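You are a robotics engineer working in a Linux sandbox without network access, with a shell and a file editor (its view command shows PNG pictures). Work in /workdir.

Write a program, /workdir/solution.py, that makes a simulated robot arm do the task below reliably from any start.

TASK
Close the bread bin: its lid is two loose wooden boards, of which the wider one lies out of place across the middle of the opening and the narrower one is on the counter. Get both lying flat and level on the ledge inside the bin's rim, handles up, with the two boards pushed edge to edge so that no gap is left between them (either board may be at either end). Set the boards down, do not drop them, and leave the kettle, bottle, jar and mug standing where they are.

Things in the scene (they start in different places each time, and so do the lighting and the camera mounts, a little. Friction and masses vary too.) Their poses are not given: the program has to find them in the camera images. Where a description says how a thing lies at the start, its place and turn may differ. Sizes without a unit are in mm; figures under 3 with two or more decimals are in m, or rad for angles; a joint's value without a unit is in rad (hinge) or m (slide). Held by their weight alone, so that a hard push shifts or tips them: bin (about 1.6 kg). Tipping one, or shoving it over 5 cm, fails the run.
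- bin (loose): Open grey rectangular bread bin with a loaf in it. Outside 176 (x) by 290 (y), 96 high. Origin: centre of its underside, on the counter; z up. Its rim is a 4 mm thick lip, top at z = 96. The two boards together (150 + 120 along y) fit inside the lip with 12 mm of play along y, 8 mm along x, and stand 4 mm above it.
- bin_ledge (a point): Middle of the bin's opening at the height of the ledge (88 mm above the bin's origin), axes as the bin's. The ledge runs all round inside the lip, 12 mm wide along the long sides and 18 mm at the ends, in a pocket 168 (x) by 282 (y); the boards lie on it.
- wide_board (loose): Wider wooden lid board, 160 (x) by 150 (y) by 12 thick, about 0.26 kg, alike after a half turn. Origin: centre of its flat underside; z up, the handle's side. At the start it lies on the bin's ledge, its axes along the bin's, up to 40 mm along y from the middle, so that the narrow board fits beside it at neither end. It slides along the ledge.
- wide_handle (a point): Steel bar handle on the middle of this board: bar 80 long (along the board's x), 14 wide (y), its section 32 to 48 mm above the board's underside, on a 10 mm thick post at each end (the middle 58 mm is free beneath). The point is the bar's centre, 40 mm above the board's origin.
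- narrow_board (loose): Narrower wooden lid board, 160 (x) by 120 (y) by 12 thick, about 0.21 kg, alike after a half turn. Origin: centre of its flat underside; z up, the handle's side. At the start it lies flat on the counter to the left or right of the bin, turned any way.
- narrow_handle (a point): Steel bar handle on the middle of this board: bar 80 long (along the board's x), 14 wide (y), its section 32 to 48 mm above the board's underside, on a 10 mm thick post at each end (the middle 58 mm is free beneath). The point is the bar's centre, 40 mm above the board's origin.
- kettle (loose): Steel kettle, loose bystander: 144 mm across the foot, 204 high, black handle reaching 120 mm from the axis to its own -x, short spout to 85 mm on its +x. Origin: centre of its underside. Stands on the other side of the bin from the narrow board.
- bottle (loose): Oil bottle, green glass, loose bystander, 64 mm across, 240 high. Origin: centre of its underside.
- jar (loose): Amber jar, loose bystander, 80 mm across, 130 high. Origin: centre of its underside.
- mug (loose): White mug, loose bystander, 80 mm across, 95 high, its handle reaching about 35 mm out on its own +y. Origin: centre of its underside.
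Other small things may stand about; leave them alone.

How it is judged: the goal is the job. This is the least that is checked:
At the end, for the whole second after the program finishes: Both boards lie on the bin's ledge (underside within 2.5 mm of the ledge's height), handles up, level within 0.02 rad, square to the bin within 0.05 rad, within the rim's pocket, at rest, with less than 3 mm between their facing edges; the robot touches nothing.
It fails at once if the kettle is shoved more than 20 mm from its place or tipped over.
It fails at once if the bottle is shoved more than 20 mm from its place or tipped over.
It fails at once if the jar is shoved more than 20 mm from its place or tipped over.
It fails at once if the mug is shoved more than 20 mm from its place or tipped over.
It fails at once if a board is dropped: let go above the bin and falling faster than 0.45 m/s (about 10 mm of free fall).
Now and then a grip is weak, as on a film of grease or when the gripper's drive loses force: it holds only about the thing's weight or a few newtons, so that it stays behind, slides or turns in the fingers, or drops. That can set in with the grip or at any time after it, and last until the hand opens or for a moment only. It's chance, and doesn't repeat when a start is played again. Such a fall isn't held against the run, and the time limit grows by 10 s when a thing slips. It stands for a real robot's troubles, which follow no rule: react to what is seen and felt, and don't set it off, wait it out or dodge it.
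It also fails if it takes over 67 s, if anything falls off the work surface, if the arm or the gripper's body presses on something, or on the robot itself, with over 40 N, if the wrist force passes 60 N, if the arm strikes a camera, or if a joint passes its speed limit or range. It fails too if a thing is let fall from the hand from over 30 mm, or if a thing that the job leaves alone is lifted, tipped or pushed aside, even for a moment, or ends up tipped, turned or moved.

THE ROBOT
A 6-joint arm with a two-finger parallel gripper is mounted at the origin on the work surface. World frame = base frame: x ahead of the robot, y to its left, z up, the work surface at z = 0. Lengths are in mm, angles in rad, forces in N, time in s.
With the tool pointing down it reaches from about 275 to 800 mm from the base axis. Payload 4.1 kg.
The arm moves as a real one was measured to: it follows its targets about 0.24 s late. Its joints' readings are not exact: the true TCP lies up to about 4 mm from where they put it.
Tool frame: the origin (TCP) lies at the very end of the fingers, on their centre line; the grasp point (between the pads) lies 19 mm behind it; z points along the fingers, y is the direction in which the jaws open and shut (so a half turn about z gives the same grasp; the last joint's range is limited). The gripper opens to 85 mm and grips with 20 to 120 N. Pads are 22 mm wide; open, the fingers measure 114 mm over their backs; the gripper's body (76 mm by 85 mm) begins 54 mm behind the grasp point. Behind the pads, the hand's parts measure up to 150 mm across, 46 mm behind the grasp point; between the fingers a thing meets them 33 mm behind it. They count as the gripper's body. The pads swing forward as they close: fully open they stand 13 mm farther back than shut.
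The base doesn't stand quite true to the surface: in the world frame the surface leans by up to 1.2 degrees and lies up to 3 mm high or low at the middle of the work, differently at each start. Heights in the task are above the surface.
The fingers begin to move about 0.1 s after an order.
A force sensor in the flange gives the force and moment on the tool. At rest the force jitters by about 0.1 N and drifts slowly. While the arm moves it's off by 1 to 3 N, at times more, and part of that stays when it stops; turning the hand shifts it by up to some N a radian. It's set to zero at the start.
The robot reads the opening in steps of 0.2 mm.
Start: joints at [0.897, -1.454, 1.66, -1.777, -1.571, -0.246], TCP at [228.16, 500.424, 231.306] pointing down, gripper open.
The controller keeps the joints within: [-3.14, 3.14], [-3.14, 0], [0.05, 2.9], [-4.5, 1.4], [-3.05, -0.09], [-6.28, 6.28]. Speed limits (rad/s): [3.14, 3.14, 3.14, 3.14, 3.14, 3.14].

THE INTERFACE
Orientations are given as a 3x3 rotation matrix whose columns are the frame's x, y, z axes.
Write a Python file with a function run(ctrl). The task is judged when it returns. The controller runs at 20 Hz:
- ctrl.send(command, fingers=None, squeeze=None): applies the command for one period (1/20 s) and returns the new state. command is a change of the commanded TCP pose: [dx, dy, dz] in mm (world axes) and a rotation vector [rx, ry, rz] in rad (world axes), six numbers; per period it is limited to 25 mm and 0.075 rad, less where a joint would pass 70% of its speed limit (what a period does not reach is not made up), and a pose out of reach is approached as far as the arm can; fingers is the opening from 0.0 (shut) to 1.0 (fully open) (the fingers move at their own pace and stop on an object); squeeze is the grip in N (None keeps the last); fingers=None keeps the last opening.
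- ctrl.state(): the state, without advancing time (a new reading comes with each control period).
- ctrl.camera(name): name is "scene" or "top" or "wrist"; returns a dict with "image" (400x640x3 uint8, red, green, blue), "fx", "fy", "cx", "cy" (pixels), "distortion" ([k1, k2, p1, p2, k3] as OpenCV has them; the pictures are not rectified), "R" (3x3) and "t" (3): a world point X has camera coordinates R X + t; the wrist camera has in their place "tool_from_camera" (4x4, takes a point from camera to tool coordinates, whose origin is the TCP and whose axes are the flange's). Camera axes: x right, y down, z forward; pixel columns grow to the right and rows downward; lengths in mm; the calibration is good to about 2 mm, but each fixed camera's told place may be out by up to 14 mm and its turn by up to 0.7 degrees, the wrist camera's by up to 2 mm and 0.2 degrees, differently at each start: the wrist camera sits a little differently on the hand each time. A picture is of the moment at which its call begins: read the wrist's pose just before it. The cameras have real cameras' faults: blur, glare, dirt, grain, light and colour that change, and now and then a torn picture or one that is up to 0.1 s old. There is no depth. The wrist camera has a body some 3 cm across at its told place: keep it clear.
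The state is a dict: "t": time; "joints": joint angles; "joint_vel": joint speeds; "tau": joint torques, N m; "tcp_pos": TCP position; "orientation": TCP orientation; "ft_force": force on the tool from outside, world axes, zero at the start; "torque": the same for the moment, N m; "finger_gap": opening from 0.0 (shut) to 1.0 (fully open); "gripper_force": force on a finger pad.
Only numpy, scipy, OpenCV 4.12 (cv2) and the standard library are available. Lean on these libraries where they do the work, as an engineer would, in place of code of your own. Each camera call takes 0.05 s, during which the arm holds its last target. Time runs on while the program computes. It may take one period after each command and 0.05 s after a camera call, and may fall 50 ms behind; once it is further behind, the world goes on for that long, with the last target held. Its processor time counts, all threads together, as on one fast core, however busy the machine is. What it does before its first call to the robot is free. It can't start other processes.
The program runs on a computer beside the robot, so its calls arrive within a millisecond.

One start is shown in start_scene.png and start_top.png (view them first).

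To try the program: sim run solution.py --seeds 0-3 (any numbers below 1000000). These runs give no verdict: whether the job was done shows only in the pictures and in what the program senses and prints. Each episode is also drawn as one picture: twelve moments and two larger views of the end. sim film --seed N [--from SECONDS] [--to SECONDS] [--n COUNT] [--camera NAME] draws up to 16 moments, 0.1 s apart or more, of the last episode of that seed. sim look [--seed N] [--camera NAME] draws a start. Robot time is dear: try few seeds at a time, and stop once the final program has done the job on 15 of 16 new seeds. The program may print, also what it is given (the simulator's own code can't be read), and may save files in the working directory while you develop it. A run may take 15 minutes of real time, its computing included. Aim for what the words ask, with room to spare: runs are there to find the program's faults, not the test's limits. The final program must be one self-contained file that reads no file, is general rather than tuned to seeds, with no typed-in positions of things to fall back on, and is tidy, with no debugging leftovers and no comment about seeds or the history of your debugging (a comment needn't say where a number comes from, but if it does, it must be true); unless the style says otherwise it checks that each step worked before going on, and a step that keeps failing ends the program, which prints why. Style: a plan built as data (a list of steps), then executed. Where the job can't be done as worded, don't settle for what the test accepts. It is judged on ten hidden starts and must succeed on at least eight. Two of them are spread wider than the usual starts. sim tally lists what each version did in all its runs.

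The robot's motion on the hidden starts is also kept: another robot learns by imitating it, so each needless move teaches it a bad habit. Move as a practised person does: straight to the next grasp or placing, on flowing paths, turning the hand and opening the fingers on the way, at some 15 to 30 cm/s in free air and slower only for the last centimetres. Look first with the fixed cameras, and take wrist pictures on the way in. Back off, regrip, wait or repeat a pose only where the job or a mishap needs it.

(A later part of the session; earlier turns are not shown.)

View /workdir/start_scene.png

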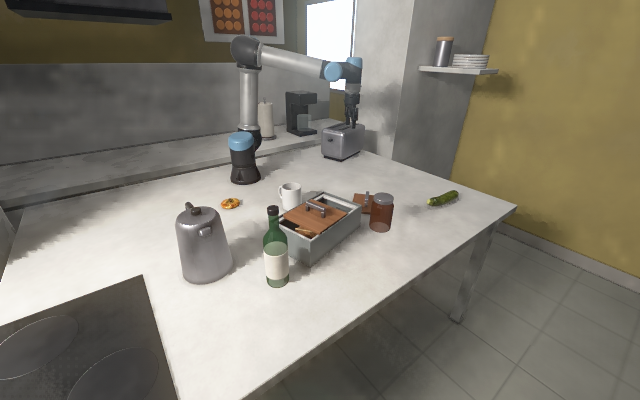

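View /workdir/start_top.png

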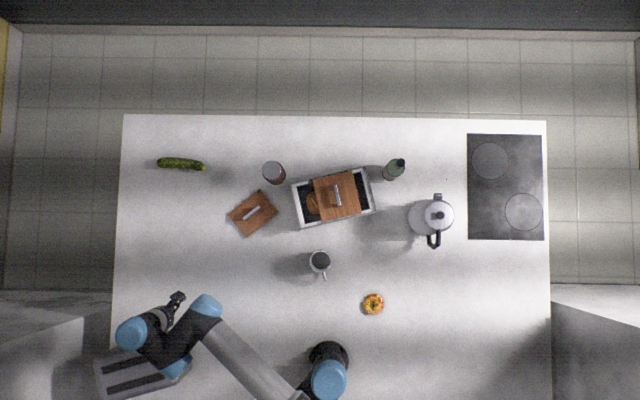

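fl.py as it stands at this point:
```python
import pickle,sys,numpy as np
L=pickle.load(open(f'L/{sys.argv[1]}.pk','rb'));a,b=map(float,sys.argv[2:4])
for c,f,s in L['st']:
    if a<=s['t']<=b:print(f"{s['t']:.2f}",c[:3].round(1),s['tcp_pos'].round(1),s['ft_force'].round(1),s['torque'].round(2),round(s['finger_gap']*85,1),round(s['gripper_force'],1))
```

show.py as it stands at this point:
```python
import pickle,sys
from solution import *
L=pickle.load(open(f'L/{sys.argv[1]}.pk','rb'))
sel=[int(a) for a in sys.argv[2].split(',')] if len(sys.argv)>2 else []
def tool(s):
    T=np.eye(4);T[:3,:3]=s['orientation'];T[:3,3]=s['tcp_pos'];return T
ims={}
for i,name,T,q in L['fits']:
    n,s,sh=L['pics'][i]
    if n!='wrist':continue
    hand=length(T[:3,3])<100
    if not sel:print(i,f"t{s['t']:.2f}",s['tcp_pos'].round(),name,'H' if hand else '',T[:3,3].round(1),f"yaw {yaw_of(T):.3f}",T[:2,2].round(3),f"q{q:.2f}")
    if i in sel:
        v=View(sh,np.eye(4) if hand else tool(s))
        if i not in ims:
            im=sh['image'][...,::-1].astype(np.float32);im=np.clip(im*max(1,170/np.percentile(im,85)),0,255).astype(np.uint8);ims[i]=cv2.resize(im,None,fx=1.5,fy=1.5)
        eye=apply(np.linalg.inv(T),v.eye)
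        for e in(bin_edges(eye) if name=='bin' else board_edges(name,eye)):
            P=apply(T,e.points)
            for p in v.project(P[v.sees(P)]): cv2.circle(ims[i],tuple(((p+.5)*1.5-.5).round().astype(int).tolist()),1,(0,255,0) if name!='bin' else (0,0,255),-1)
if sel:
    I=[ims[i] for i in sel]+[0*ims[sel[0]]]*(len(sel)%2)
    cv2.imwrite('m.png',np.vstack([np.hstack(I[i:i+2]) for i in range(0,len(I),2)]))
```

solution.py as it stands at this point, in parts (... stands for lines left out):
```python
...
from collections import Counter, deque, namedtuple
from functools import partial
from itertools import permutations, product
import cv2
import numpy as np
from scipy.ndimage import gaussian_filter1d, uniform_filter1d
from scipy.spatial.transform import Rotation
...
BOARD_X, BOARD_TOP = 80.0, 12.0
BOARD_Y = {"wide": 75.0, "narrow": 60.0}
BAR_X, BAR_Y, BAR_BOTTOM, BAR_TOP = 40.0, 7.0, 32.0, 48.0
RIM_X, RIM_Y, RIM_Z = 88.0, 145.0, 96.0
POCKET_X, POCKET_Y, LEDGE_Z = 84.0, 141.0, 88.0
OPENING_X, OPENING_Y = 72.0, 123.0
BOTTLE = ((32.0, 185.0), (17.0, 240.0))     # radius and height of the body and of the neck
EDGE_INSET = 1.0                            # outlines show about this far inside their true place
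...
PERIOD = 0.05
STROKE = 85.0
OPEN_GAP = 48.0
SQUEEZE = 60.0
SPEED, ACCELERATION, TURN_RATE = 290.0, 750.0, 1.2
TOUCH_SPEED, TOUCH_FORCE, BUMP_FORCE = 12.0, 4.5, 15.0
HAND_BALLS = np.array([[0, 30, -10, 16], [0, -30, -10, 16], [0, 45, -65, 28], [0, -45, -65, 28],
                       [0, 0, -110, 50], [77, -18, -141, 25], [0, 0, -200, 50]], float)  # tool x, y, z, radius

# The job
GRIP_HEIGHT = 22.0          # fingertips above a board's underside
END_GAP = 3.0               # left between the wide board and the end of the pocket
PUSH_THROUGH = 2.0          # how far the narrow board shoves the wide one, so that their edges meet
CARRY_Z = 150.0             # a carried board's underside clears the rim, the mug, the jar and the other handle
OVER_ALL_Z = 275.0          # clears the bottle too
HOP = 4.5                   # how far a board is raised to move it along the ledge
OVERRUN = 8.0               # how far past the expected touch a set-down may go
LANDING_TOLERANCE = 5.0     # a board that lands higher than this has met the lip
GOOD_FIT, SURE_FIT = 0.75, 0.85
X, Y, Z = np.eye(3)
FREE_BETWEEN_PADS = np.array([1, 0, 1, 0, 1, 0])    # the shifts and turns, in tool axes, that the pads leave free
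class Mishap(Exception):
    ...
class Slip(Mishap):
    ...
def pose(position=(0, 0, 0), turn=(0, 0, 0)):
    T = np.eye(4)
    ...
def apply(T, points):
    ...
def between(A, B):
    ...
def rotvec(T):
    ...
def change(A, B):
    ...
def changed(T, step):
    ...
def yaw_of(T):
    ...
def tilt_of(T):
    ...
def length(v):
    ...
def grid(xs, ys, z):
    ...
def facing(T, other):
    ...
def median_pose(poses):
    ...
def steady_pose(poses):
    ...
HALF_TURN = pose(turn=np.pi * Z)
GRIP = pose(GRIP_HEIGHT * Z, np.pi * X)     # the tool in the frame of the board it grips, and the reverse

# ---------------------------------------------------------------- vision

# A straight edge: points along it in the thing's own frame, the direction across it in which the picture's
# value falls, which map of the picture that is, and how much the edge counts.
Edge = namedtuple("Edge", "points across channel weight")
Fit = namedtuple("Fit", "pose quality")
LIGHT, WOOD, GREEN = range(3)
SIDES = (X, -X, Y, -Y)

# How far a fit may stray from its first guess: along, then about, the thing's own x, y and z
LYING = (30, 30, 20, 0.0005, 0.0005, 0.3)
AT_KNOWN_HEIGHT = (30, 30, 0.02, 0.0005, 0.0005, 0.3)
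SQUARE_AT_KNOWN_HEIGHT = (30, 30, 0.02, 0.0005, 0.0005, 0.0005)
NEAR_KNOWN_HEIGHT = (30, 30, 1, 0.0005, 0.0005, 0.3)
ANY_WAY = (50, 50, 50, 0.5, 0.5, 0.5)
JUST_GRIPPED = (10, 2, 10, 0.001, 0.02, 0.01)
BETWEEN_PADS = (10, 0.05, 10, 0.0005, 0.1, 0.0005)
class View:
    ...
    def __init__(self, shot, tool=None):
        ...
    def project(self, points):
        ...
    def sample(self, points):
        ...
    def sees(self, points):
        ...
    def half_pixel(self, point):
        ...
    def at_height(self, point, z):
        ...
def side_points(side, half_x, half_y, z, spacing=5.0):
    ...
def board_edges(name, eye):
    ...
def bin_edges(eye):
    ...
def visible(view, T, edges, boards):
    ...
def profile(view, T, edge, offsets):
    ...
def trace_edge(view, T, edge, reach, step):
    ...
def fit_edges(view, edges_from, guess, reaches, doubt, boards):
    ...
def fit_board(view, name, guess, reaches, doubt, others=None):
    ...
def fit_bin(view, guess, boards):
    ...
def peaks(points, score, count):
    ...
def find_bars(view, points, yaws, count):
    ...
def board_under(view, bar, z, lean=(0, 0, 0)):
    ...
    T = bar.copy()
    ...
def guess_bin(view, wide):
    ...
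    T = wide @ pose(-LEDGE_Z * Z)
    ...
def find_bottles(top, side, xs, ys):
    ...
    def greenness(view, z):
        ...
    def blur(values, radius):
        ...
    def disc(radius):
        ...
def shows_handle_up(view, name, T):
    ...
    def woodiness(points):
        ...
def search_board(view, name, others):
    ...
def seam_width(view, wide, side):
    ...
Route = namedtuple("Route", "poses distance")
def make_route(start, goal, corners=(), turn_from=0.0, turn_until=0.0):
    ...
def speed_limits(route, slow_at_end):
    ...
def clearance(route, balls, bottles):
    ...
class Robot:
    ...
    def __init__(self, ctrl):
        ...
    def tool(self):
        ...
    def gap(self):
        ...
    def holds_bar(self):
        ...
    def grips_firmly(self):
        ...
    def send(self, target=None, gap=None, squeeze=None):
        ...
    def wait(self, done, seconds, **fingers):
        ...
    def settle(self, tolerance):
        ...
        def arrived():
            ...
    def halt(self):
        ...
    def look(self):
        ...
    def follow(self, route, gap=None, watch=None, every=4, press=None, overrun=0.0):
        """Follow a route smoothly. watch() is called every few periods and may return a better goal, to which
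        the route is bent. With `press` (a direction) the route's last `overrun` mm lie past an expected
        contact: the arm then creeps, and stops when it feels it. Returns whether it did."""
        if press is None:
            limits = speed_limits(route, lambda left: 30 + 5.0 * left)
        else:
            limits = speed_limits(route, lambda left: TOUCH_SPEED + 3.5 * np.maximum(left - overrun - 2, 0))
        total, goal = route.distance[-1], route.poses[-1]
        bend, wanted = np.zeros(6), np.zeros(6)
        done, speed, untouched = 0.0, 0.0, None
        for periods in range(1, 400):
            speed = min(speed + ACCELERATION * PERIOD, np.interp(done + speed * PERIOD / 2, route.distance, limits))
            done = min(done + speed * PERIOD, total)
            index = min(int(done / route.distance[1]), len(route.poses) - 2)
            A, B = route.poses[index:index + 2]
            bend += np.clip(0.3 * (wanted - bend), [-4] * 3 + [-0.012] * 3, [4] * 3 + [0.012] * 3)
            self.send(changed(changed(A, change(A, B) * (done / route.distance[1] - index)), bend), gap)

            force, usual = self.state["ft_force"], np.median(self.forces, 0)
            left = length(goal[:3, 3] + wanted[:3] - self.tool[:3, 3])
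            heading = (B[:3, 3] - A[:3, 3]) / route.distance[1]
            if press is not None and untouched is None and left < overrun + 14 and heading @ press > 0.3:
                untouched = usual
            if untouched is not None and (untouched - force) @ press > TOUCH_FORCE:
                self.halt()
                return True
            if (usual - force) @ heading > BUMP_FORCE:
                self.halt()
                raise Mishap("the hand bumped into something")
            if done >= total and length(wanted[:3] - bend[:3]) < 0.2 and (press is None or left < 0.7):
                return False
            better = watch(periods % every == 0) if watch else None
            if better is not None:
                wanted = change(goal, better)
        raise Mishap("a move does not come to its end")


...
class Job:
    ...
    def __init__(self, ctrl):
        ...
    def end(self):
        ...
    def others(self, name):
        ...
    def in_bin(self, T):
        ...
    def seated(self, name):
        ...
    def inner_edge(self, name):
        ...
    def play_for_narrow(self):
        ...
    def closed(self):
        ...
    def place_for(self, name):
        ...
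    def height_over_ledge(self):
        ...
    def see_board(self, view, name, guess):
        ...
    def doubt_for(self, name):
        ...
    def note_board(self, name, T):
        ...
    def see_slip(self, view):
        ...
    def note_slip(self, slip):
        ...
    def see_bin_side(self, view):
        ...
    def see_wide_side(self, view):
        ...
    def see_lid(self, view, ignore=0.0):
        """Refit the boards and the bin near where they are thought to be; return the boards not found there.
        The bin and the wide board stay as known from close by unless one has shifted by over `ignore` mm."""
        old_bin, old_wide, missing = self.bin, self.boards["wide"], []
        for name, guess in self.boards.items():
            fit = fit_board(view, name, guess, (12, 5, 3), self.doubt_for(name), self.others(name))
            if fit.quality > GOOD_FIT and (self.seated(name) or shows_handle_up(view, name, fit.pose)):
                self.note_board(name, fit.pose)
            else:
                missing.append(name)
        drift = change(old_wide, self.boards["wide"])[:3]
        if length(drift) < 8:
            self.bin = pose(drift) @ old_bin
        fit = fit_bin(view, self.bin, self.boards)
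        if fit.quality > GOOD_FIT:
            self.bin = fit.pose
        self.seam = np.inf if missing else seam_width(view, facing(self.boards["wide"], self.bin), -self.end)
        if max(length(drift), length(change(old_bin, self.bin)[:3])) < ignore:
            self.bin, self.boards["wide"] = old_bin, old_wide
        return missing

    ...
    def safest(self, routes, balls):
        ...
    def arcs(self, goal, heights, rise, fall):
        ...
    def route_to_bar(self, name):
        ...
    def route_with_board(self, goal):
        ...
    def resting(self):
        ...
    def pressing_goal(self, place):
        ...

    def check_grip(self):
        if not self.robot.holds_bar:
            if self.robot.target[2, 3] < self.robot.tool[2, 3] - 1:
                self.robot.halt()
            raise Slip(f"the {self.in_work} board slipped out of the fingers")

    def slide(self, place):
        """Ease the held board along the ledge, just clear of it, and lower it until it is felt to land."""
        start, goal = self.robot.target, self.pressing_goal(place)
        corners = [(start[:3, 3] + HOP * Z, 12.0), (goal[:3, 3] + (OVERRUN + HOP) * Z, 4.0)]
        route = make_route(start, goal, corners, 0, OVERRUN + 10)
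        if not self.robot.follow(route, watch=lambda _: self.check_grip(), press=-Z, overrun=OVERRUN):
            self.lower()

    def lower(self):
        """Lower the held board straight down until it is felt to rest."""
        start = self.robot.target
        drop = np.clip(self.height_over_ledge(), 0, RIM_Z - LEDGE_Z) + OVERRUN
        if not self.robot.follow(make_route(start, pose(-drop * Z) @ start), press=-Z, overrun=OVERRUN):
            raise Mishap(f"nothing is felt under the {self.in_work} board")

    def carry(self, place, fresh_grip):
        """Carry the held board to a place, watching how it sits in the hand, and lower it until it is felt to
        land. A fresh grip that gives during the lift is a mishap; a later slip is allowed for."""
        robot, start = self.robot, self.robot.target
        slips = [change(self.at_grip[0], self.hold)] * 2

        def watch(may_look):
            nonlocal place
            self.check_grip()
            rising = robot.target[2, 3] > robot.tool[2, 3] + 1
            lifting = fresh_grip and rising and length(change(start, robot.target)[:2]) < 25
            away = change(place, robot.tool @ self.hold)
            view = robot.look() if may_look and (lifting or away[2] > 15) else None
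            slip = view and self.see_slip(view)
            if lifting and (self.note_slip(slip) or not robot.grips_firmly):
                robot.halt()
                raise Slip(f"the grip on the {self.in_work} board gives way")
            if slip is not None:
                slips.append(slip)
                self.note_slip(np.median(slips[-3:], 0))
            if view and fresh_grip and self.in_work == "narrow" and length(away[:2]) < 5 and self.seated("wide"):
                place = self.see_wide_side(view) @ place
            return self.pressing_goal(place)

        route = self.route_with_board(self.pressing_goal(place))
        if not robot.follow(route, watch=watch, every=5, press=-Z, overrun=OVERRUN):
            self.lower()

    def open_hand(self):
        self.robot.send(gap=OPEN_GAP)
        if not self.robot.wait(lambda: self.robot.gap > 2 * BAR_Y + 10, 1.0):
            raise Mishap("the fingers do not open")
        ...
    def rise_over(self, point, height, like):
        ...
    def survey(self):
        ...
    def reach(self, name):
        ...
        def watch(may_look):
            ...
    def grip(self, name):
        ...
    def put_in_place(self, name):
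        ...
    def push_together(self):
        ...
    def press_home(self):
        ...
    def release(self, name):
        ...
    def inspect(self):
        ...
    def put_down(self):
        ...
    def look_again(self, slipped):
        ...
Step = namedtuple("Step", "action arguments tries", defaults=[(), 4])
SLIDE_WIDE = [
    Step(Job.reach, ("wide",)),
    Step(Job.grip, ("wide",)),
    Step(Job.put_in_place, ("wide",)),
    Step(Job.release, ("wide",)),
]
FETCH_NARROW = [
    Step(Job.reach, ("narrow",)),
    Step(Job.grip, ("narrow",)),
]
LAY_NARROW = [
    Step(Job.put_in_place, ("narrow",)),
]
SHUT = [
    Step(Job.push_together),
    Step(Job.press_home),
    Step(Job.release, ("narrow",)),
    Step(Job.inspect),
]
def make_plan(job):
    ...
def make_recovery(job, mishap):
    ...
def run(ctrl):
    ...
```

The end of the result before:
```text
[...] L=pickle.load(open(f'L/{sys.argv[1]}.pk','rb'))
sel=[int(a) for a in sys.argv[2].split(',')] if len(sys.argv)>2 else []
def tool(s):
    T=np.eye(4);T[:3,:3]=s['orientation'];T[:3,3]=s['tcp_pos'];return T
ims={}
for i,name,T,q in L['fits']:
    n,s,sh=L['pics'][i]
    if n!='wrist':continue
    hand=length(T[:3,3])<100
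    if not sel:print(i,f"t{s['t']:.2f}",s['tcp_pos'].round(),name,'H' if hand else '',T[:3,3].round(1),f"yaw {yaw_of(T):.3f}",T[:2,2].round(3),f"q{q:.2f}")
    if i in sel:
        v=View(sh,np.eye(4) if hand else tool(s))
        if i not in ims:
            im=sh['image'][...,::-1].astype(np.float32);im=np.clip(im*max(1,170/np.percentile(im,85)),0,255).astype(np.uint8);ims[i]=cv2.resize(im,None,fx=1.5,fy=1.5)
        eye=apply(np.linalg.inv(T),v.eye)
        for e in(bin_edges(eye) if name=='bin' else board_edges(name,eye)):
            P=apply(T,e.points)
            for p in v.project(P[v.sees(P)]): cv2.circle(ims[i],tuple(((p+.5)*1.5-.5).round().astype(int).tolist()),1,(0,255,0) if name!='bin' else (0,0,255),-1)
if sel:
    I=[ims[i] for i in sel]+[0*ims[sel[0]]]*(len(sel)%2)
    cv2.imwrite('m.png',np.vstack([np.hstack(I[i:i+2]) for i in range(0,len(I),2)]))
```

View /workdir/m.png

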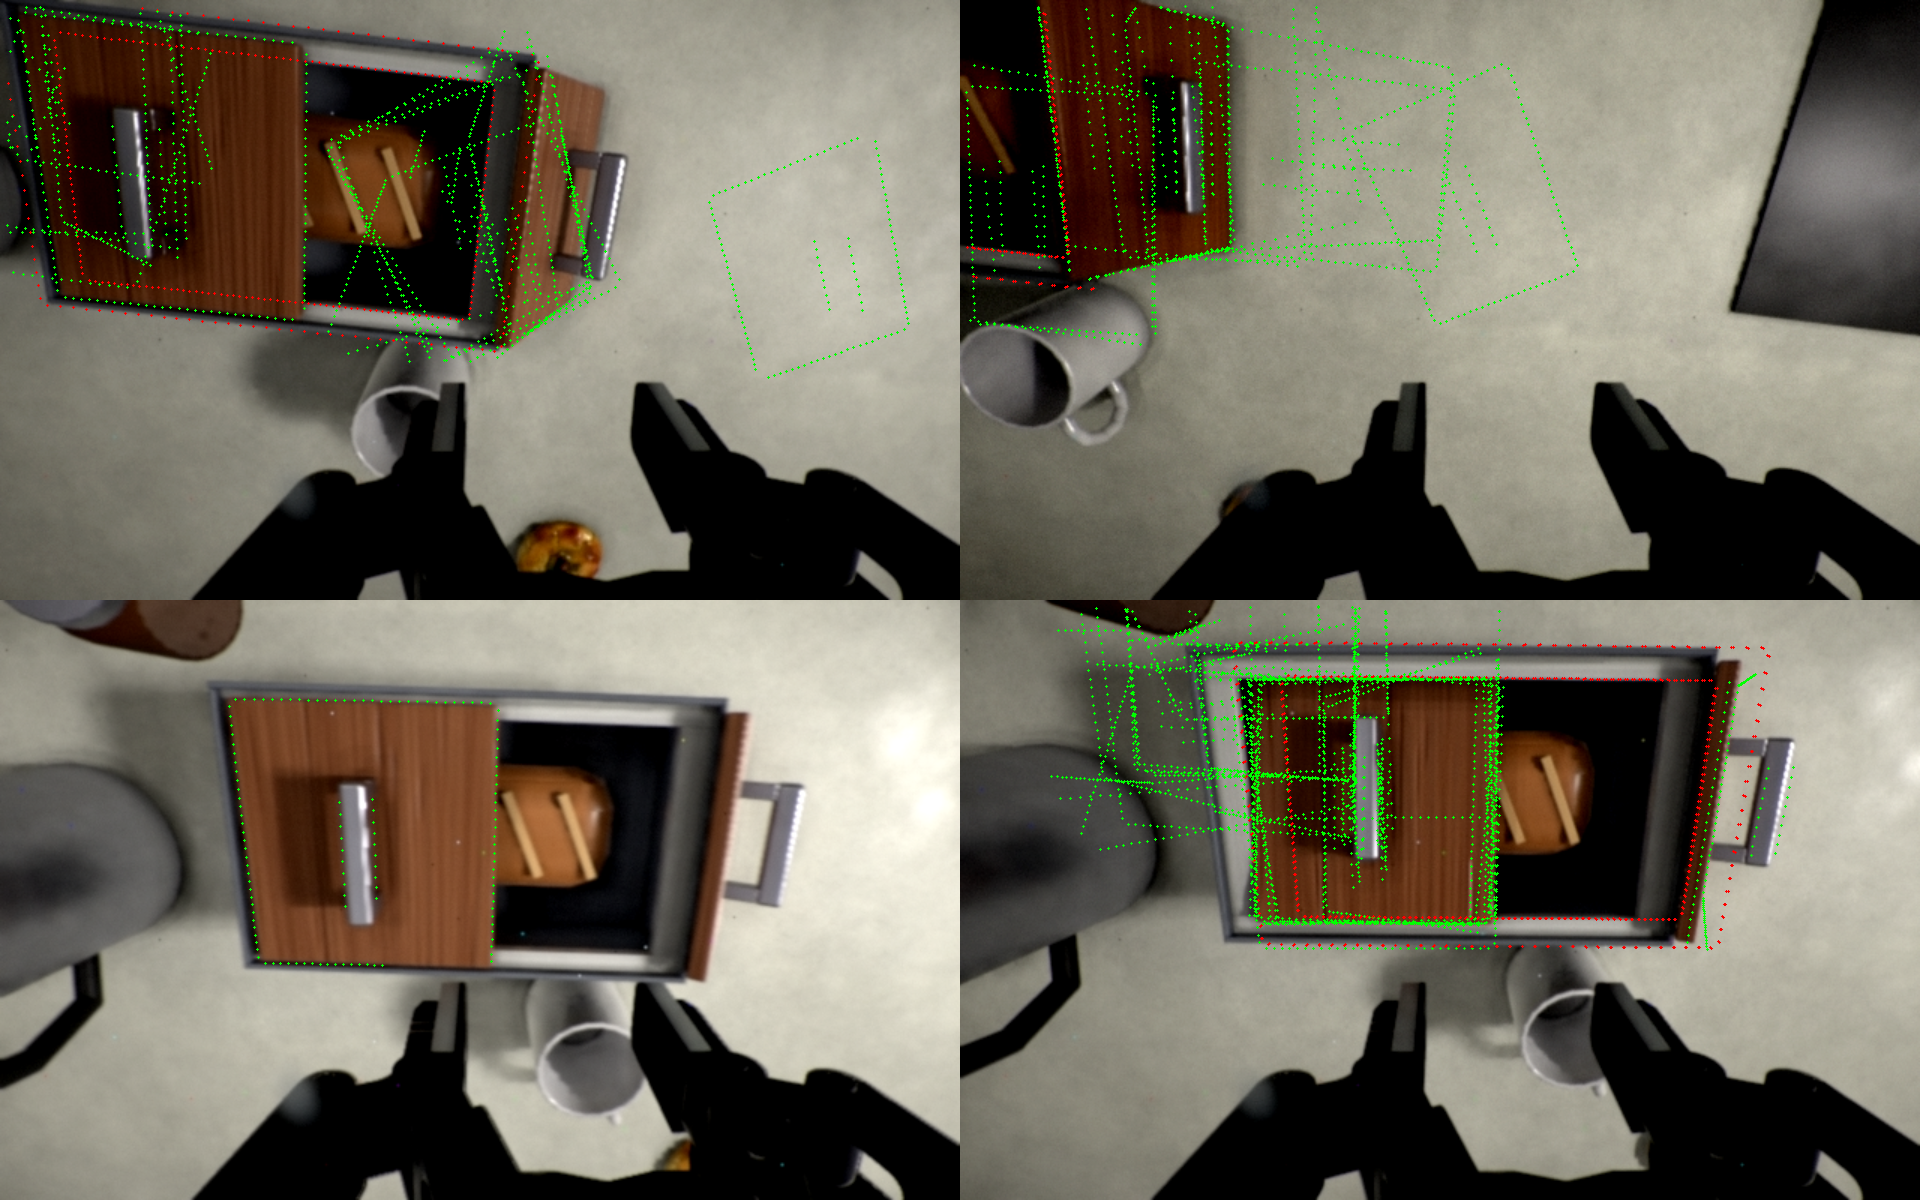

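```bash
cd /workdir && python3 - <<'E'
s=open('solution.py').read()
s=s.replace("""        fit = fit_bin(view, self.bin, self.boards)
        if fit.quality > GOOD_FIT:
            self.bin = fit.pose
""","""        fit = fit_bin(view, self.bin, self.boards)
        if fit.quality > GOOD_FIT and view.sees(apply(self.bin, LEDGE_Z * Z)):
            self.bin = fit.pose
""")
s=s.replace("""LIGHT, WOOD, GREEN = range(3)
""","""LIGHT, WOOD = 0, 1
""")
s=s.replace("""watch() is called every few periods and may return a better goal, to which
        the route is bent. With `press` (a direction) the route's last `overrun` mm lie past an expected
        contact: the arm then creeps, and stops when it feels it. Returns whether it did.""",
"""watch(may_look) is called each period, with leave to take a picture every few,
        and may return a better goal, to which the route is bent. With `press` (a direction) the route's last
        `overrun` mm lie past an expected contact: the arm then creeps, and stops when it feels it.
        Returns whether it did.""")
open('solution.py','w').write(s)
E
cat solution.py wrap.py inj_low.py > dev.py; echo 1 > verb; sim run dev.py --seeds 20
```

```text
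seed 20: ran (36.3 s, 2.35 s of it while the program computed)
  peaks (forces smoothed over 0.04 s; joint_speed as a share of its limit): {'wrist_N': 13.26, 'joint_speed': 0.2}
  printed:
    0.00 survey() w[-1.0, -34.5, 88.0] y0.007 t0.000 n[-22.5, -386.2, -0.0] y0.494 t0.000
    5.47 reach('wide',) w[-2.1, -31.5, 88.0] y0.008 t0.000 n[-25.3, -381.8, 0.1] y0.484 t0.000
    5.82 grip('wide',) w[-1.2, -31.5, 88.0] y0.007 t0.000 n[-23.8, -381.8, 0.1] y0.484 t0.000
    8.77 put_in_place('wide',) w[0.5, 62.9, 88.0] y-0.000 t0.000 n[-23.8, -381.8, 0.1] y0.484 t0.000 LAND -11.8 hold [-0.7  0.  22.4]
    9.02 release('wide',) w[0.5, 62.9, 88.0] y-0.000 t0.000 n[-23.8, -381.8, 0.1] y0.484 t0.000
    9.0 s, release: the wide board is not where it was put
    9.12 put_down() w[0.5, 62.9, 88.0] y-0.000 t0.000 n[-23.8, -381.8, 0.1] y0.484 t0.000
    11.07 look_again(False,) w[-1.5, 50.5, 88.0] y-0.004 t0.000 n[-23.6, -385.1, 0.0] y0.489 t0.000
    13.37 reach('wide',) w[-1.7, 50.8, 88.0] y-0.004 t0.000 n[-23.6, -385.1, 0.0] y0.489 t0.000
    13.72 grip('wide',) w[-1.9, 50.8, 88.0] y-0.004 t0.000 n[-23.2, -385.1, 0.0] y0.489 t0.000
    14.72 put_in_place('wide',) w[0.2, 62.8, 88.0] y-0.000 t0.000 n[-23.2, -385.1, 0.0] y0.489 t0.000 LAND -0.1 hold [-0.7  0.  22.3]
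    14.92 release('wide',) w[0.0, 62.8, 88.0] y-0.000 t0.000 n[-23.4, -385.1, 0.0] y0.489 t0.000
    20.27 reach('narrow',) w[0.0, 62.8, 88.0] y-0.000 t0.000 n[-26.8, -384.7, 3.1] y0.502 t0.000
    20.62 grip('narrow',) w[0.0, 62.8, 88.0] y-0.000 t0.000 n[-26.7, -384.8, 3.3] y0.502 t0.000
    DROP at [  -9. -188.  104.]
    23.32 put_in_place('narrow',) w[0.0, 62.8, 88.0] y-0.000 t0.000 n[-26.7, -384.8, 3.3] y0.502 t0.000 LAND 15.9 hold [ 0.   0.  22.1]
    23.3 s, put_in_place: the narrow board slipped out of the fingers
    23.37 put_down() w[0.0, 62.8, 88.0] y-0.000 t0.000 n[-26.7, -384.8, 3.3] y0.502 t0.000
    29.15 look_again(True,) w[1.2, 60.2, 88.0] y0.002 t0.000 n[-25.5, -382.9, 3.2] y0.500 t0.000
    29.1 s, look_again: the narrow board cannot be found lying handle up
    29.56 put_down() w[1.2, 60.2, 88.0] y0.002 t0.000 n[-25.5, -382.9, 3.2] y0.500 t0.000
    34.52 look_again(False,) w[1.0, 61.2, 88.0] y0.003 t0.000 n[-26.8, -384.7, 3.2] y0.503 t0.000
    34.5 s, look_again: the narrow board cannot be found lying handle up
    Giving up: look_again has failed 2 times.
    log 2176899
seed 20 drawn, picture: /workdir/pics/film_52_20.png
1 run
```

View /workdir/pics/film_52_20.png

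```bash
cd /workdir && python3 fl.py 2176899 5.8 9.1; python3 show.py 2176899 | grep narrow | awk '{q=substr($NF,2); if (q>0.7) print}' | tail -30
```

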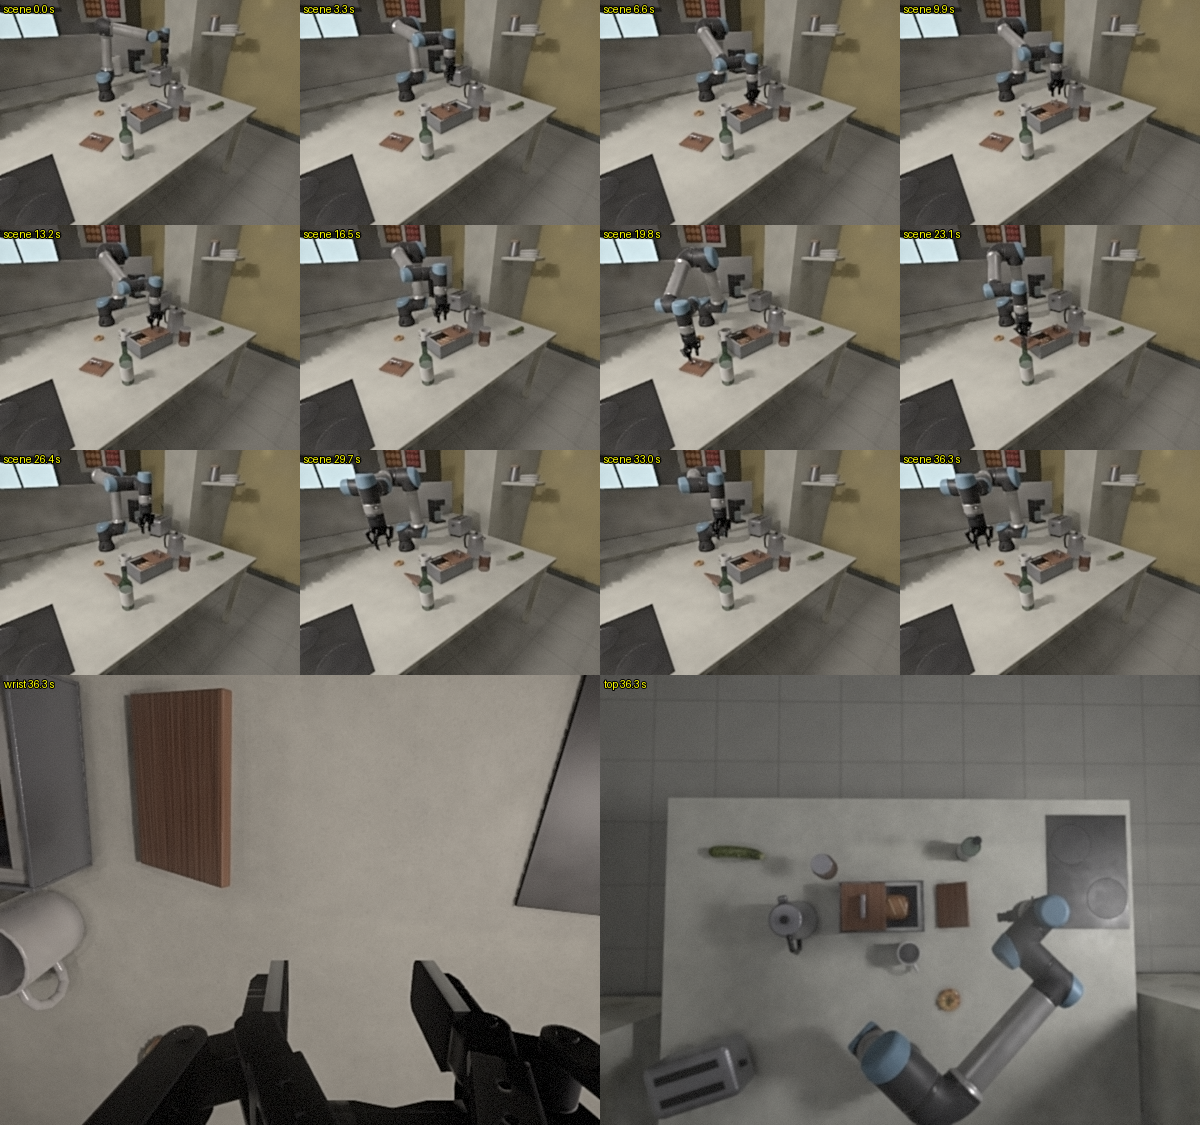

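```text
5.82 [0. 0. 0.] [549.9  38.9 111.6] [ 0.1 -0.9 16.9] [0.05 1.62 0.13] 12.8 56.3
5.92 [-0.   0.6  1.7] [550.   38.8 111.7] [ 4.7 -1.8  5.6] [-0.08  0.42  0.13] 12.8 61.0
5.97 [-0.1  2.7  1.7] [550.   38.9 111.7] [ 6.9 -2.3  1.9] [-0.27 -0.15  0.12] 12.8 60.5
6.02 [-0.1  5.   0.9] [549.9  39.1 111.9] [ 6.3 -3.3 -1.5] [-0.29 -0.1   0.16] 12.8 60.1
6.07 [-0.1  7.   0.2] [549.8  40.  112.4] [ 7.  -2.9 -2.1] [-0.17 -0.1   0.15] 12.8 59.9
6.12 [-0.1  7.5  0. ] [549.7  41.9 113.1] [ 7.  -2.4 -1.1] [-0.23 -0.08  0.16] 13.6 11.6
6.17 [-0.1  7.5  0. ] [549.7  44.9 113.8] [ 7.7 -3.3  0.2] [-0.32 -0.1   0.17] 13.8 8.0
6.22 [-0.1  7.5  0. ] [549.7  49.2 114.4] [ 7.6 -3.4  1.2] [-0.32 -0.07  0.18] 13.8 7.8
6.27 [-0.1  7.5  0. ] [549.7  54.5 114.8] [ 7.  -2.1  0.1] [-0.27 -0.08  0.14] 13.8 7.7
6.32 [-0.1  7.5  0. ] [549.6  60.4 115.2] [ 6.5 -2.3  0.2] [-0.27 -0.1   0.16] 13.8 7.6
6.37 [-0.1  7.4  0. ] [549.5  66.9 115.4] [ 6.4 -1.9  0.4] [-0.26 -0.09  0.16] 13.8 7.5
6.42 [-0.1  6.1  0. ] [549.4  73.7 115.5] [ 6.8 -2.5  0.3] [-0.23 -0.11  0.16] 13.8 7.4
6.47 [-0.1  5.2  0. ] [549.3  80.6 115.6] [ 7.2 -3.7 -0.5] [-0.2  -0.08  0.17] 13.8 7.3
6.52 [-0.1  4.3  0. ] [549.2  87.4 115.7] [ 7.3 -2.5 -0.4] [-0.19 -0.08  0.16] 13.8 7.2
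6.57 [-0.1  3.7  0. ] [549.   93.8 115.8] [ 7.  -3.7 -2.1] [-0.17 -0.09  0.17] 13.8 7.2
6.62 [-0.1  3.1  0. ] [548.9  99.7 115.9] [ 6.8 -1.8 -0.7] [-0.16 -0.09  0.17] 13.8 7.1
6.67 [-0.1  2.6  0. ] [548.7 105.1 115.9] [ 7.4 -1.7 -0.5] [-0.15 -0.09  0.16] 13.8 7.1
6.72 [-0.   2.2  0. ] [548.6 109.8 115.9] [ 6.2 -1.9 -0.6] [-0.16 -0.08  0.16] 13.8 7.0
6.77 [-0.   1.8  0. ] [548.5 113.9 115.9] [ 6.4 -1.9  0.2] [-0.18 -0.08  0.16] 13.8 7.0
6.82 [-0.   1.5 -0. ] [548.4 117.4 116. ] [ 6.9 -1.9 -0.9] [-0.17 -0.09  0.16] 13.8 7.0
6.87 [-0.   1.3 -0.2] [548.3 120.5 116. ] [ 6.6 -2.7  0. ] [-0.16 -0.08  0.17] 13.8 6.9
6.92 [-0.   1.  -0.4] [548.2 123.2 116. ] [ 6.9 -2.7 -0.9] [-0.18 -0.08  0.17] 13.8 6.9
6.97 [-0.   0.7 -0.6] [548.2 125.4 115.9] [ 6.2 -3.2  0.7] [-0.22 -0.07  0.16] 13.8 7.0
7.02 [-0.   0.4 -0.7] [548.2 127.2 115.9] [ 6.9 -2.7  1.8] [-0.25 -0.08  0.16] 13.8 7.0
7.07 [-0.   0.2 -0.6] [548.2 128.8 115.7] [ 7.  -3.4  1.1] [-0.26 -0.08  0.17] 13.8 7.0
7.12 [-0.   0.1 -0.6] [548.1 130.  115.3] [ 7.2 -3.6  1.2] [-0.27 -0.09  0.17] 13.8 7.1
7.17 [-0.   0.1 -0.6] [548.1 130.9 114.9] [ 7.2 -2.8  1.2] [-0.28 -0.08  0.16] 13.8 7.2
7.22 [-0.   0.  -0.6] [548.1 131.6 114.4] [ 7.2 -2.8  1.5] [-0.28 -0.09  0.16] 13.8 7.2
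7.27 [-0.   0.  -0.6] [548.1 132.1 113.9] [ 6.7 -2.9  0.8] [-0.28 -0.09  0.15] 13.8 7.3
7.32 [ 0.   0.  -0.6] [548.  132.5 113.3] [ 6.6 -2.8  0.2] [-0.28 -0.08  0.16] 13.8 7.5
7.37 [ 0.   0.  -0.6] [548.  132.7 112.8] [ 6.9 -3.1  1. ] [-0.28 -0.08  0.16] 13.8 7.6
7.42 [ 0.   0.  -0.6] [548.  132.9 112.2] [ 7.1 -2.8  1.1] [-0.29 -0.07  0.16] 13.8 7.7
7.47 [ 0.   0.  -0.6] [548.  133.  111.6] [ 7.3 -2.3  1.5] [-0.29 -0.08  0.15] 13.8 7.8
7.52 [ 0.   0.  -0.6] [548.  133.1 111. ] [ 6.6 -2.8  1.2] [-0.3  -0.09  0.15] 13.8 7.9
7.57 [ 0.   0.  -0.6] [548.  133.1 110.4] [ 6.8 -2.9  0.8] [-0.29 -0.08  0.15] 13.8 8.1
7.62 [ 0.   0.  -0.6] [548.  133.2 109.8] [ 7.5 -3.1  0.4] [-0.29 -0.1   0.16] 13.8 8.2
7.67 [ 0.   0.  -0.6] [548.  133.2 109.2] [ 7.4 -2.8  1. ] [-0.29 -0.08  0.16] 13.8 8.3
7.72 [ 0.   0.  -0.6] [548.  133.2 108.6] [ 6.6 -2.4  1.1] [-0.3  -0.08  0.16] 13.8 8.5
7.77 [ 0.   0.  -0.6] [548.  133.2 108. ] [ 6.7 -2.2  1.4] [-0.31 -0.08  0.15] 13.8 8.6
7.82 [ 0.   0.  -0.6] [548.  133.2 107.4] [ 7.3 -2.1  1.6] [-0.3  -0.09  0.15] 13.8 8.8
7.87 [ 0.   0.  -0.6] [548.  133.2 106.8] [ 7.4 -2.1  1.2] [-0.32 -0.08  0.17] 13.8 8.9
7.92 [ 0.   0.  -0.4] [548.  133.2 106.2] [ 7.2 -2.7  1.5] [-0.31 -0.1   0.17] 13.8 9.1
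7.97 [0. 0. 0.] [548.  133.2 105.6] [ 7.  -2.6  1.3] [-0.29 -0.09  0.17] 13.8 8.1
8.02 [0. 0. 0.] [548.  133.2 105.1] [ 7.2 -2.4  1.2] [-0.28 -0.1   0.17] 13.8 7.6
8.07 [0. 0. 0.] [548.  133.2 104.7] [ 7.1 -2.4  1.4] [-0.29 -0.07  0.16] 13.8 7.6
8.12 [0. 0. 0.] [548.  133.2 104.3] [ 7.  -2.4  1.3] [-0.3  -0.1   0.16] 13.8 7.6
8.17 [0. 0. 0.] [548.  133.2 104.1] [ 7.6 -2.3  1.4] [-0.31 -0.09  0.18] 13.8 7.6
8.22 [ 0.   0.  -0.6] [548.  133.2 104. ] [ 7.3 -2.3  1.2] [-0.29 -0.08  0.17] 13.8 7.6
8.27 [ 0.   0.  -0.6] [548.  133.2 103.8] [ 7.2 -2.6  1.2] [-0.29 -0.07  0.16] 13.8 7.6
8.32 [ 0.   0.  -0.6] [548.  133.2 103.6] [ 6.7 -2.6  1. ] [-0.3  -0.08  0.16] 13.8 7.6
8.37 [ 0.   0.  -0.6] [548.  133.2 103.3] [ 7.4 -2.7  1.3] [-0.28 -0.08  0.16] 13.8 7.6
8.42 [ 0.   0.  -0.6] [548.  133.2 102.9] [ 7.  -2.9  1.1] [-0.28 -0.09  0.17] 13.8 7.6
8.47 [ 0.   0.  -0.6] [548.  133.2 102.5] [ 7.1 -3.   1.2] [-0.29 -0.08  0.16] 13.8 7.6
8.52 [ 0.   0.  -0.6] [548.  133.2 102. ] [ 7.2 -2.6  0.8] [-0.28 -0.1   0.18] 13.8 7.6
8.57 [ 0.   0.  -0.6] [548.  133.2 101.5] [ 7.  -2.7  0.7] [-0.28 -0.07  0.18] 13.8 7.6
8.62 [ 0.   0.  -0.6] [548.  133.2 100.9] [ 7.  -3.1  0.8] [-0.28 -0.08  0.15] 13.8 7.6
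8.67 [ 0.   0.  -0.6] [548.  133.2 100.3] [ 7.  -2.9  1.1] [-0.29 -0.09  0.17] 13.8 7.6
8.72 [ 0.   0.  -0.6] [548.1 133.2  99.9] [ 5.6 -2.5  8.5] [-0.38  0.17  0.16] 13.8 10.1
8.77 [ 0.1 -0.1  2.9] [548.4 133.2  99.7] [ 5.7 -3.2 13.4] [-0.39  0.21  0.15] 14.1 10.2
8.82 [0. 0. 0.] [548.7 133.2  99.7] [ 6.  -2.9 14.5] [-0.34  0.18  0.15] 14.1 9.8
8.87 [0. 0. 0.] [548.7 133.2  99.8] [ 7.3 -3.  10.5] [-0.3  -0.17  0.16] 14.1 7.7
8.92 [0. 0. 0.] [548.6 133.4  99.8] [6.3 0.5 6. ] [ 0.49 -0.08  0.16] 19.8 2.8
8.97 [0. 0. 0.] [548.3 133.4  99.7] [ 6.6 -2.   0.7] [ 0.05 -0.08  0.17] 27.3 0.2
13 t11.07 [525.  71. 275.] narrow  [ 542.6 -310.8    5.1] yaw 0.528 [ 0. -0.] q1.00
25 t18.12 [ 541. -223.  200.] narrow  [ 536.1 -312.2    3.8] yaw 0.524 [-0. -0.] q0.99
26 t18.32 [ 540. -249.  199.] narrow  [ 535.8 -313.4    4.3] yaw 0.540 [0. 0.] q0.95
27 t18.52 [ 538. -272.  194.] narrow  [ 535.1 -312.7    4.4] yaw 0.526 [0. 0.] q1.00
28 t18.72 [ 537. -291.  184.] narrow  [ 535.1 -312.7    4.2] yaw 0.526 [0. 0.] q1.00
29 t18.92 [ 536. -304.  166.] narrow  [ 534.6 -313.     3.2] yaw 0.526 [0. 0.] q0.99
30 t19.12 [ 536. -310.  146.] narrow  [ 535.2 -311.8    5. ] yaw 0.529 [-0.  0.] q1.00
31 t19.32 [ 535. -312.  123.] narrow  [ 534.9 -312.2    3.8] yaw 0.527 [0. 0.] q1.00
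32 t19.52 [ 535. -313.  101.] narrow  [ 534.8 -312.     3.8] yaw 0.530 [0. 0.] q1.00
33 t19.72 [ 535. -313.   78.] narrow  [ 534.6 -311.7    4.7] yaw 0.534 [-0.  0.] q1.00
34 t19.92 [ 535. -312.   56.] narrow  [ 534.5 -311.5    4.2] yaw 0.530 [0. 0.] q1.00
35 t20.62 [ 535. -312.   26.] narrow  [ 535.7 -313.6    4.4] yaw 0.531 [-0.001 -0.001] q1.00
36 t20.92 [ 534. -312.   30.] narrow  [ 535.5 -313.4    7.9] yaw 0.531 [ 0.    -0.001] q1.00
37 t21.22 [ 535. -312.   59.] narrow  [ 535.5 -313.7   36.3] yaw 0.530 [0.003 0.001] q1.00
38 t21.52 [ 535. -309.   95.] narrow  [ 535.9 -310.8   71.9] yaw 0.506 [-0.004 -0.003] q1.00
39 t22.32 [ 541. -216.  127.] narrow  [ 541.3 -218.3  103.7] yaw 0.352 [-0.011 -0.004] q1.00
40 t22.62 [ 543. -177.  127.] narrow  [ 543.5 -178.9  103.6] yaw 0.294 [-0.016 -0.005] q1.00
41 t22.92 [ 545. -139.  127.] narrow  [ 545.6 -141.3  103.9] yaw 0.239 [-0.016 -0.004] q1.00
42 t23.22 [ 547. -102.  127.] narrow  [ 547.7 -103.9  104.4] yaw 0.185 [-0.01  -0.002] q1.00
45 t26.21 [526.  69. 275.] narrow  [568.8  -4.5   9.9] yaw 1.614 [-0.019 -0.187] q0.75
46 t26.43 [526.  70. 275.] narrow  [568.6  -5.5   8.3] yaw 1.614 [-0.023 -0.185] q0.71
50 t31.82 [524.  68. 275.] narrow  [559.  55. 133.] yaw 1.601 [-0.02  -0.011] q0.74
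```

```bash
cd /workdir && python3 - <<'E'
s=open('solution.py').read()
def rep(a,b):
    global s
    assert s.count(a)==1,a
    s=s.replace(a,b)
rep('''    def slide(self, place):''','''    def ridden_up(self):
        """Whether the board has been pushed up between the pads by what it rests on."""
        return self.hold[2, 3] < self.at_grip[0][2, 3] - 4

    def set_down(self, route, watch=None):
        """Follow a route that ends below a support; say whether the held board has landed on it.
        In a weak grip the landing is not felt, but it is seen."""
        if self.robot.follow(route, watch=watch, every=5, press=-Z, overrun=OVERRUN):
            return True
        self.note_slip(self.see_slip(self.robot.look()))
        return self.ridden_up()

    def slide(self, place):''')
rep('''        route = make_route(start, goal, corners, 0, OVERRUN + 10)
        if not self.robot.follow(route, watch=lambda _: self.check_grip(), press=-Z, overrun=OVERRUN):
''','''        if not self.set_down(make_route(start, goal, corners, 0, OVERRUN + 10), lambda _: self.check_grip()):
''')
rep('''lower it until it is felt to land."""
        start, goal = self.robot.target, self.pressing''','''lower it until it lands."""
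        start, goal = self.robot.target, self.pressing''')
rep('''        """Lower the held board straight down until it is felt to rest."""''','''        """Lower the held board straight down until it rests."""''')
rep('''        if not self.robot.follow(make_route(start, pose(-drop * Z) @ start), press=-Z, overrun=OVERRUN):
''','''        if not (self.ridden_up() or self.set_down(make_route(start, pose(-drop * Z) @ start))):
''')
rep('''        route = self.route_with_board(self.pressing_goal(place))
        if not robot.follow(route, watch=watch, every=5, press=-Z, overrun=OVERRUN):
''','''        if not self.set_down(self.route_with_board(self.pressing_goal(place)), watch):
''')
rep('''and lower it until it is felt to
        land. A fresh''','''and lower it until it lands.
        A fresh''')
rep("GRIP_HEIGHT = 22.0 ","GRIP_HEIGHT = 23.0 ")
open('solution.py','w').write(s)
E
cat > inj_loose.py <<'E'

_I={'on':False}
def inject(s,cmd,f):
    j=LOG.get('job')
    if j and j.hold is not None and LOG['cur'][0]=='put_in_place' and not _I['on']:
        p=j.in_bin(j.robot.tool@j.hold)[:3,3]
        if (j.in_work=='wide' and p[2]>89.5) or (j.in_work=='narrow' and 86<p[2]<92 and abs(p[1])<90):
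            _I['on']=True;print('LOOSE at',p.round());return 15.2/85
    if j and j.hold is None:_I['on']=False
    return f
E
cat solution.py wrap.py inj_loose.py > dev.py; sim run dev.py --seeds 24-25
```

```text
seed 24: ran (24.02 s, 0.17 s of it while the program computed)
  peaks (forces smoothed over 0.04 s; joint_speed as a share of its limit): {'wrist_N': 14.64, 'joint_speed': 0.37}
  printed:
    0.00 survey() w[0.3, 6.1, 88.0] y-0.010 t0.000 n[-204.3, -244.1, -0.0] y0.947 t0.000
    3.88 reach('wide',) w[-0.4, 4.5, 88.0] y-0.017 t0.000 n[-207.5, -244.1, -0.5] y0.938 t0.000
    4.22 grip('wide',) w[-0.4, 4.5, 88.0] y-0.017 t0.000 n[-207.5, -244.1, -0.5] y0.938 t0.000
    LOOSE at [-0. 11. 90.]
    6.83 put_in_place('wide',) w[0.3, 62.8, 88.0] y-0.000 t0.000 n[-207.5, -244.1, -0.5] y0.938 t0.000 LAND -10.0 hold [ 0.1  0.  23.4]
    7.03 release('wide',) w[2.5, 62.8, 88.0] y-0.000 t0.000 n[-205.3, -244.1, -0.5] y0.938 t0.000
    10.18 reach('narrow',) w[2.5, 62.8, 88.0] y-0.000 t0.000 n[-210.4, -248.4, -8.4] y0.951 t0.000
    10.53 grip('narrow',) w[2.5, 62.8, 88.0] y-0.000 t0.000 n[-210.0, -248.1, -9.1] y0.952 t0.000
    LOOSE at [ -0. -77.  91.]
    15.38 put_in_place('narrow',) w[2.5, 62.8, 88.0] y-0.000 t0.000 n[0.3, -76.7, 88.0] y-0.000 t0.000 LAND -12.9 hold [ 0.6  0.  24. ]
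    16.07 push_together() w[2.5, 63.3, 88.0] y-0.000 t0.000 n[0.3, -71.7, 88.0] y-0.000 t0.000
    16.38 press_home() w[2.5, 63.3, 88.0] y-0.000 t0.000 n[0.3, -71.7, 88.0] y-0.000 t0.000 LAND -12.8 hold [ 0.6  0.  24. ]
    16.57 release('narrow',) w[2.5, 63.3, 88.0] y-0.000 t0.000 n[0.3, -71.7, 88.0] y-0.000 t0.000
    18.23 inspect() w[2.5, 63.3, 88.0] y0.008 t0.000 n[4.8, -80.7, 88.0] y-0.007 t0.000 seam 0.0
    18.2 s, inspect: the lid is not shut
    18.32 put_down() w[2.5, 63.3, 88.0] y0.008 t0.000 n[4.8, -80.7, 88.0] y-0.007 t0.000
    18.32 look_again(False,) w[2.5, 63.3, 88.0] y0.008 t0.000 n[4.8, -80.7, 88.0] y-0.007 t0.000
    19.98 reach('narrow',) w[2.5, 63.3, 88.0] y0.008 t0.000 n[3.7, -71.3, 88.0] y-0.000 t0.000
    20.32 grip('narrow',) w[2.5, 63.3, 88.0] y0.008 t0.000 n[1.9, -72.2, 88.0] y-0.001 t0.002
    20.62 push_together() w[2.5, 63.3, 88.0] y0.008 t0.000 n[1.9, -72.6, 88.0] y-0.001 t0.002
    20.93 press_home() w[2.5, 63.3, 88.0] y0.008 t0.000 n[1.9, -72.6, 88.0] y-0.001 t0.002 LAND -0.1 hold [-1.9  0.  23.7]
    21.12 release('narrow',) w[2.5, 63.3, 88.0] y0.008 t0.000 n[1.9, -72.6, 88.0] y-0.001 t0.002
    22.68 inspect() w[2.5, 63.3, 88.0] y0.008 t0.000 n[6.1, -72.5, 84.4] y0.004 t0.002 seam 0.0
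    The lid is shut.
    log 2178350
seed 25: ran (24.92 s, 0.17 s of it while the program computed)
  peaks (forces smoothed over 0.04 s; joint_speed as a share of its limit): {'wrist_N': 12.06, 'joint_speed': 0.19}
  printed:
    0.00 survey() w[-0.4, -24.5, 88.0] y0.003 t0.000 n[-212.6, -324.7, -0.0] y-1.302 t0.000
    3.88 reach('wide',) w[-1.4, -23.2, 88.0] y0.008 t0.000 n[-214.5, -323.1, 1.0] y-1.302 t0.000
    4.22 grip('wide',) w[-1.6, -23.3, 88.0] y0.008 t0.000 n[-213.0, -323.1, 1.0] y-1.302 t0.000
    LOOSE at [ -2. -17.  90.]
    7.12 put_in_place('wide',) w[0.3, 62.9, 88.0] y0.000 t0.000 n[-213.0, -323.1, 1.0] y-1.302 t0.000 LAND -11.9 hold [-1.7  0.  23.5]
    7.38 release('wide',) w[0.3, 62.9, 88.0] y0.000 t0.000 n[-213.0, -323.1, 1.0] y-1.302 t0.000
    7.4 s, release: the wide board is not where it was put
    7.47 put_down() w[0.3, 62.9, 88.0] y0.000 t0.000 n[-213.0, -323.1, 1.0] y-1.302 t0.000
    8.97 look_again(False,) w[-1.2, 55.7, 88.0] y0.001 t0.000 n[-217.5, -322.7, 0.9] y-1.310 t0.000
    10.82 reach('wide',) w[-0.5, 55.9, 88.0] y0.002 t0.000 n[-217.5, -322.7, 0.9] y-1.310 t0.000
    11.18 grip('wide',) w[-1.2, 55.9, 88.0] y0.002 t0.000 n[-217.0, -322.7, 0.9] y-1.310 t0.000
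    LOOSE at [-1. 57. 90.]
    12.72 put_in_place('wide',) w[-0.5, 62.9, 88.0] y0.000 t0.000 n[-217.0, -322.7, 0.9] y-1.310 t0.000 LAND -2.7 hold [-1.8  0.  18.6]
    12.97 release('wide',) w[-0.5, 62.9, 88.0] y0.000 t0.000 n[-217.0, -322.7, 0.9] y-1.310 t0.000
    16.32 reach('narrow',) w[-0.5, 62.9, 88.0] y0.000 t0.000 n[-219.8, -325.7, 4.4] y-1.304 t0.000
    16.68 grip('narrow',) w[-0.5, 62.9, 88.0] y0.000 t0.000 n[-219.9, -325.1, 4.0] y-1.305 t0.000
    LOOSE at [  0. -77.  91.]
    21.02 put_in_place('narrow',) w[-0.5, 62.9, 88.0] y0.000 t0.000 n[-0.6, -76.6, 88.0] y0.000 t0.000 LAND 0.2 hold [-1.3  0.  16.3]
    21.88 push_together() w[-0.5, 64.3, 88.0] y0.000 t0.000 n[-0.6, -70.7, 88.0] y0.000 t0.000
    21.88 press_home() w[-0.5, 64.3, 88.0] y0.000 t0.000 n[-0.6, -70.7, 88.0] y0.000 t0.000 LAND -0.2 hold [-1.3  0.  16.3]
    22.07 release('narrow',) w[-0.5, 64.3, 88.0] y0.000 t0.000 n[-0.6, -70.7, 88.0] y0.000 t0.000
    23.57 inspect() w[1.8, 62.9, 88.0] y-0.004 t0.000 n[1.8, -71.1, 88.0] y0.001 t0.000 seam 0.0
    The lid is shut.
    log 2178428
seed 24 drawn, picture: /workdir/pics/film_54_24.png
seed 25 drawn, picture: /workdir/pics/film_54_25.png
2 run
```

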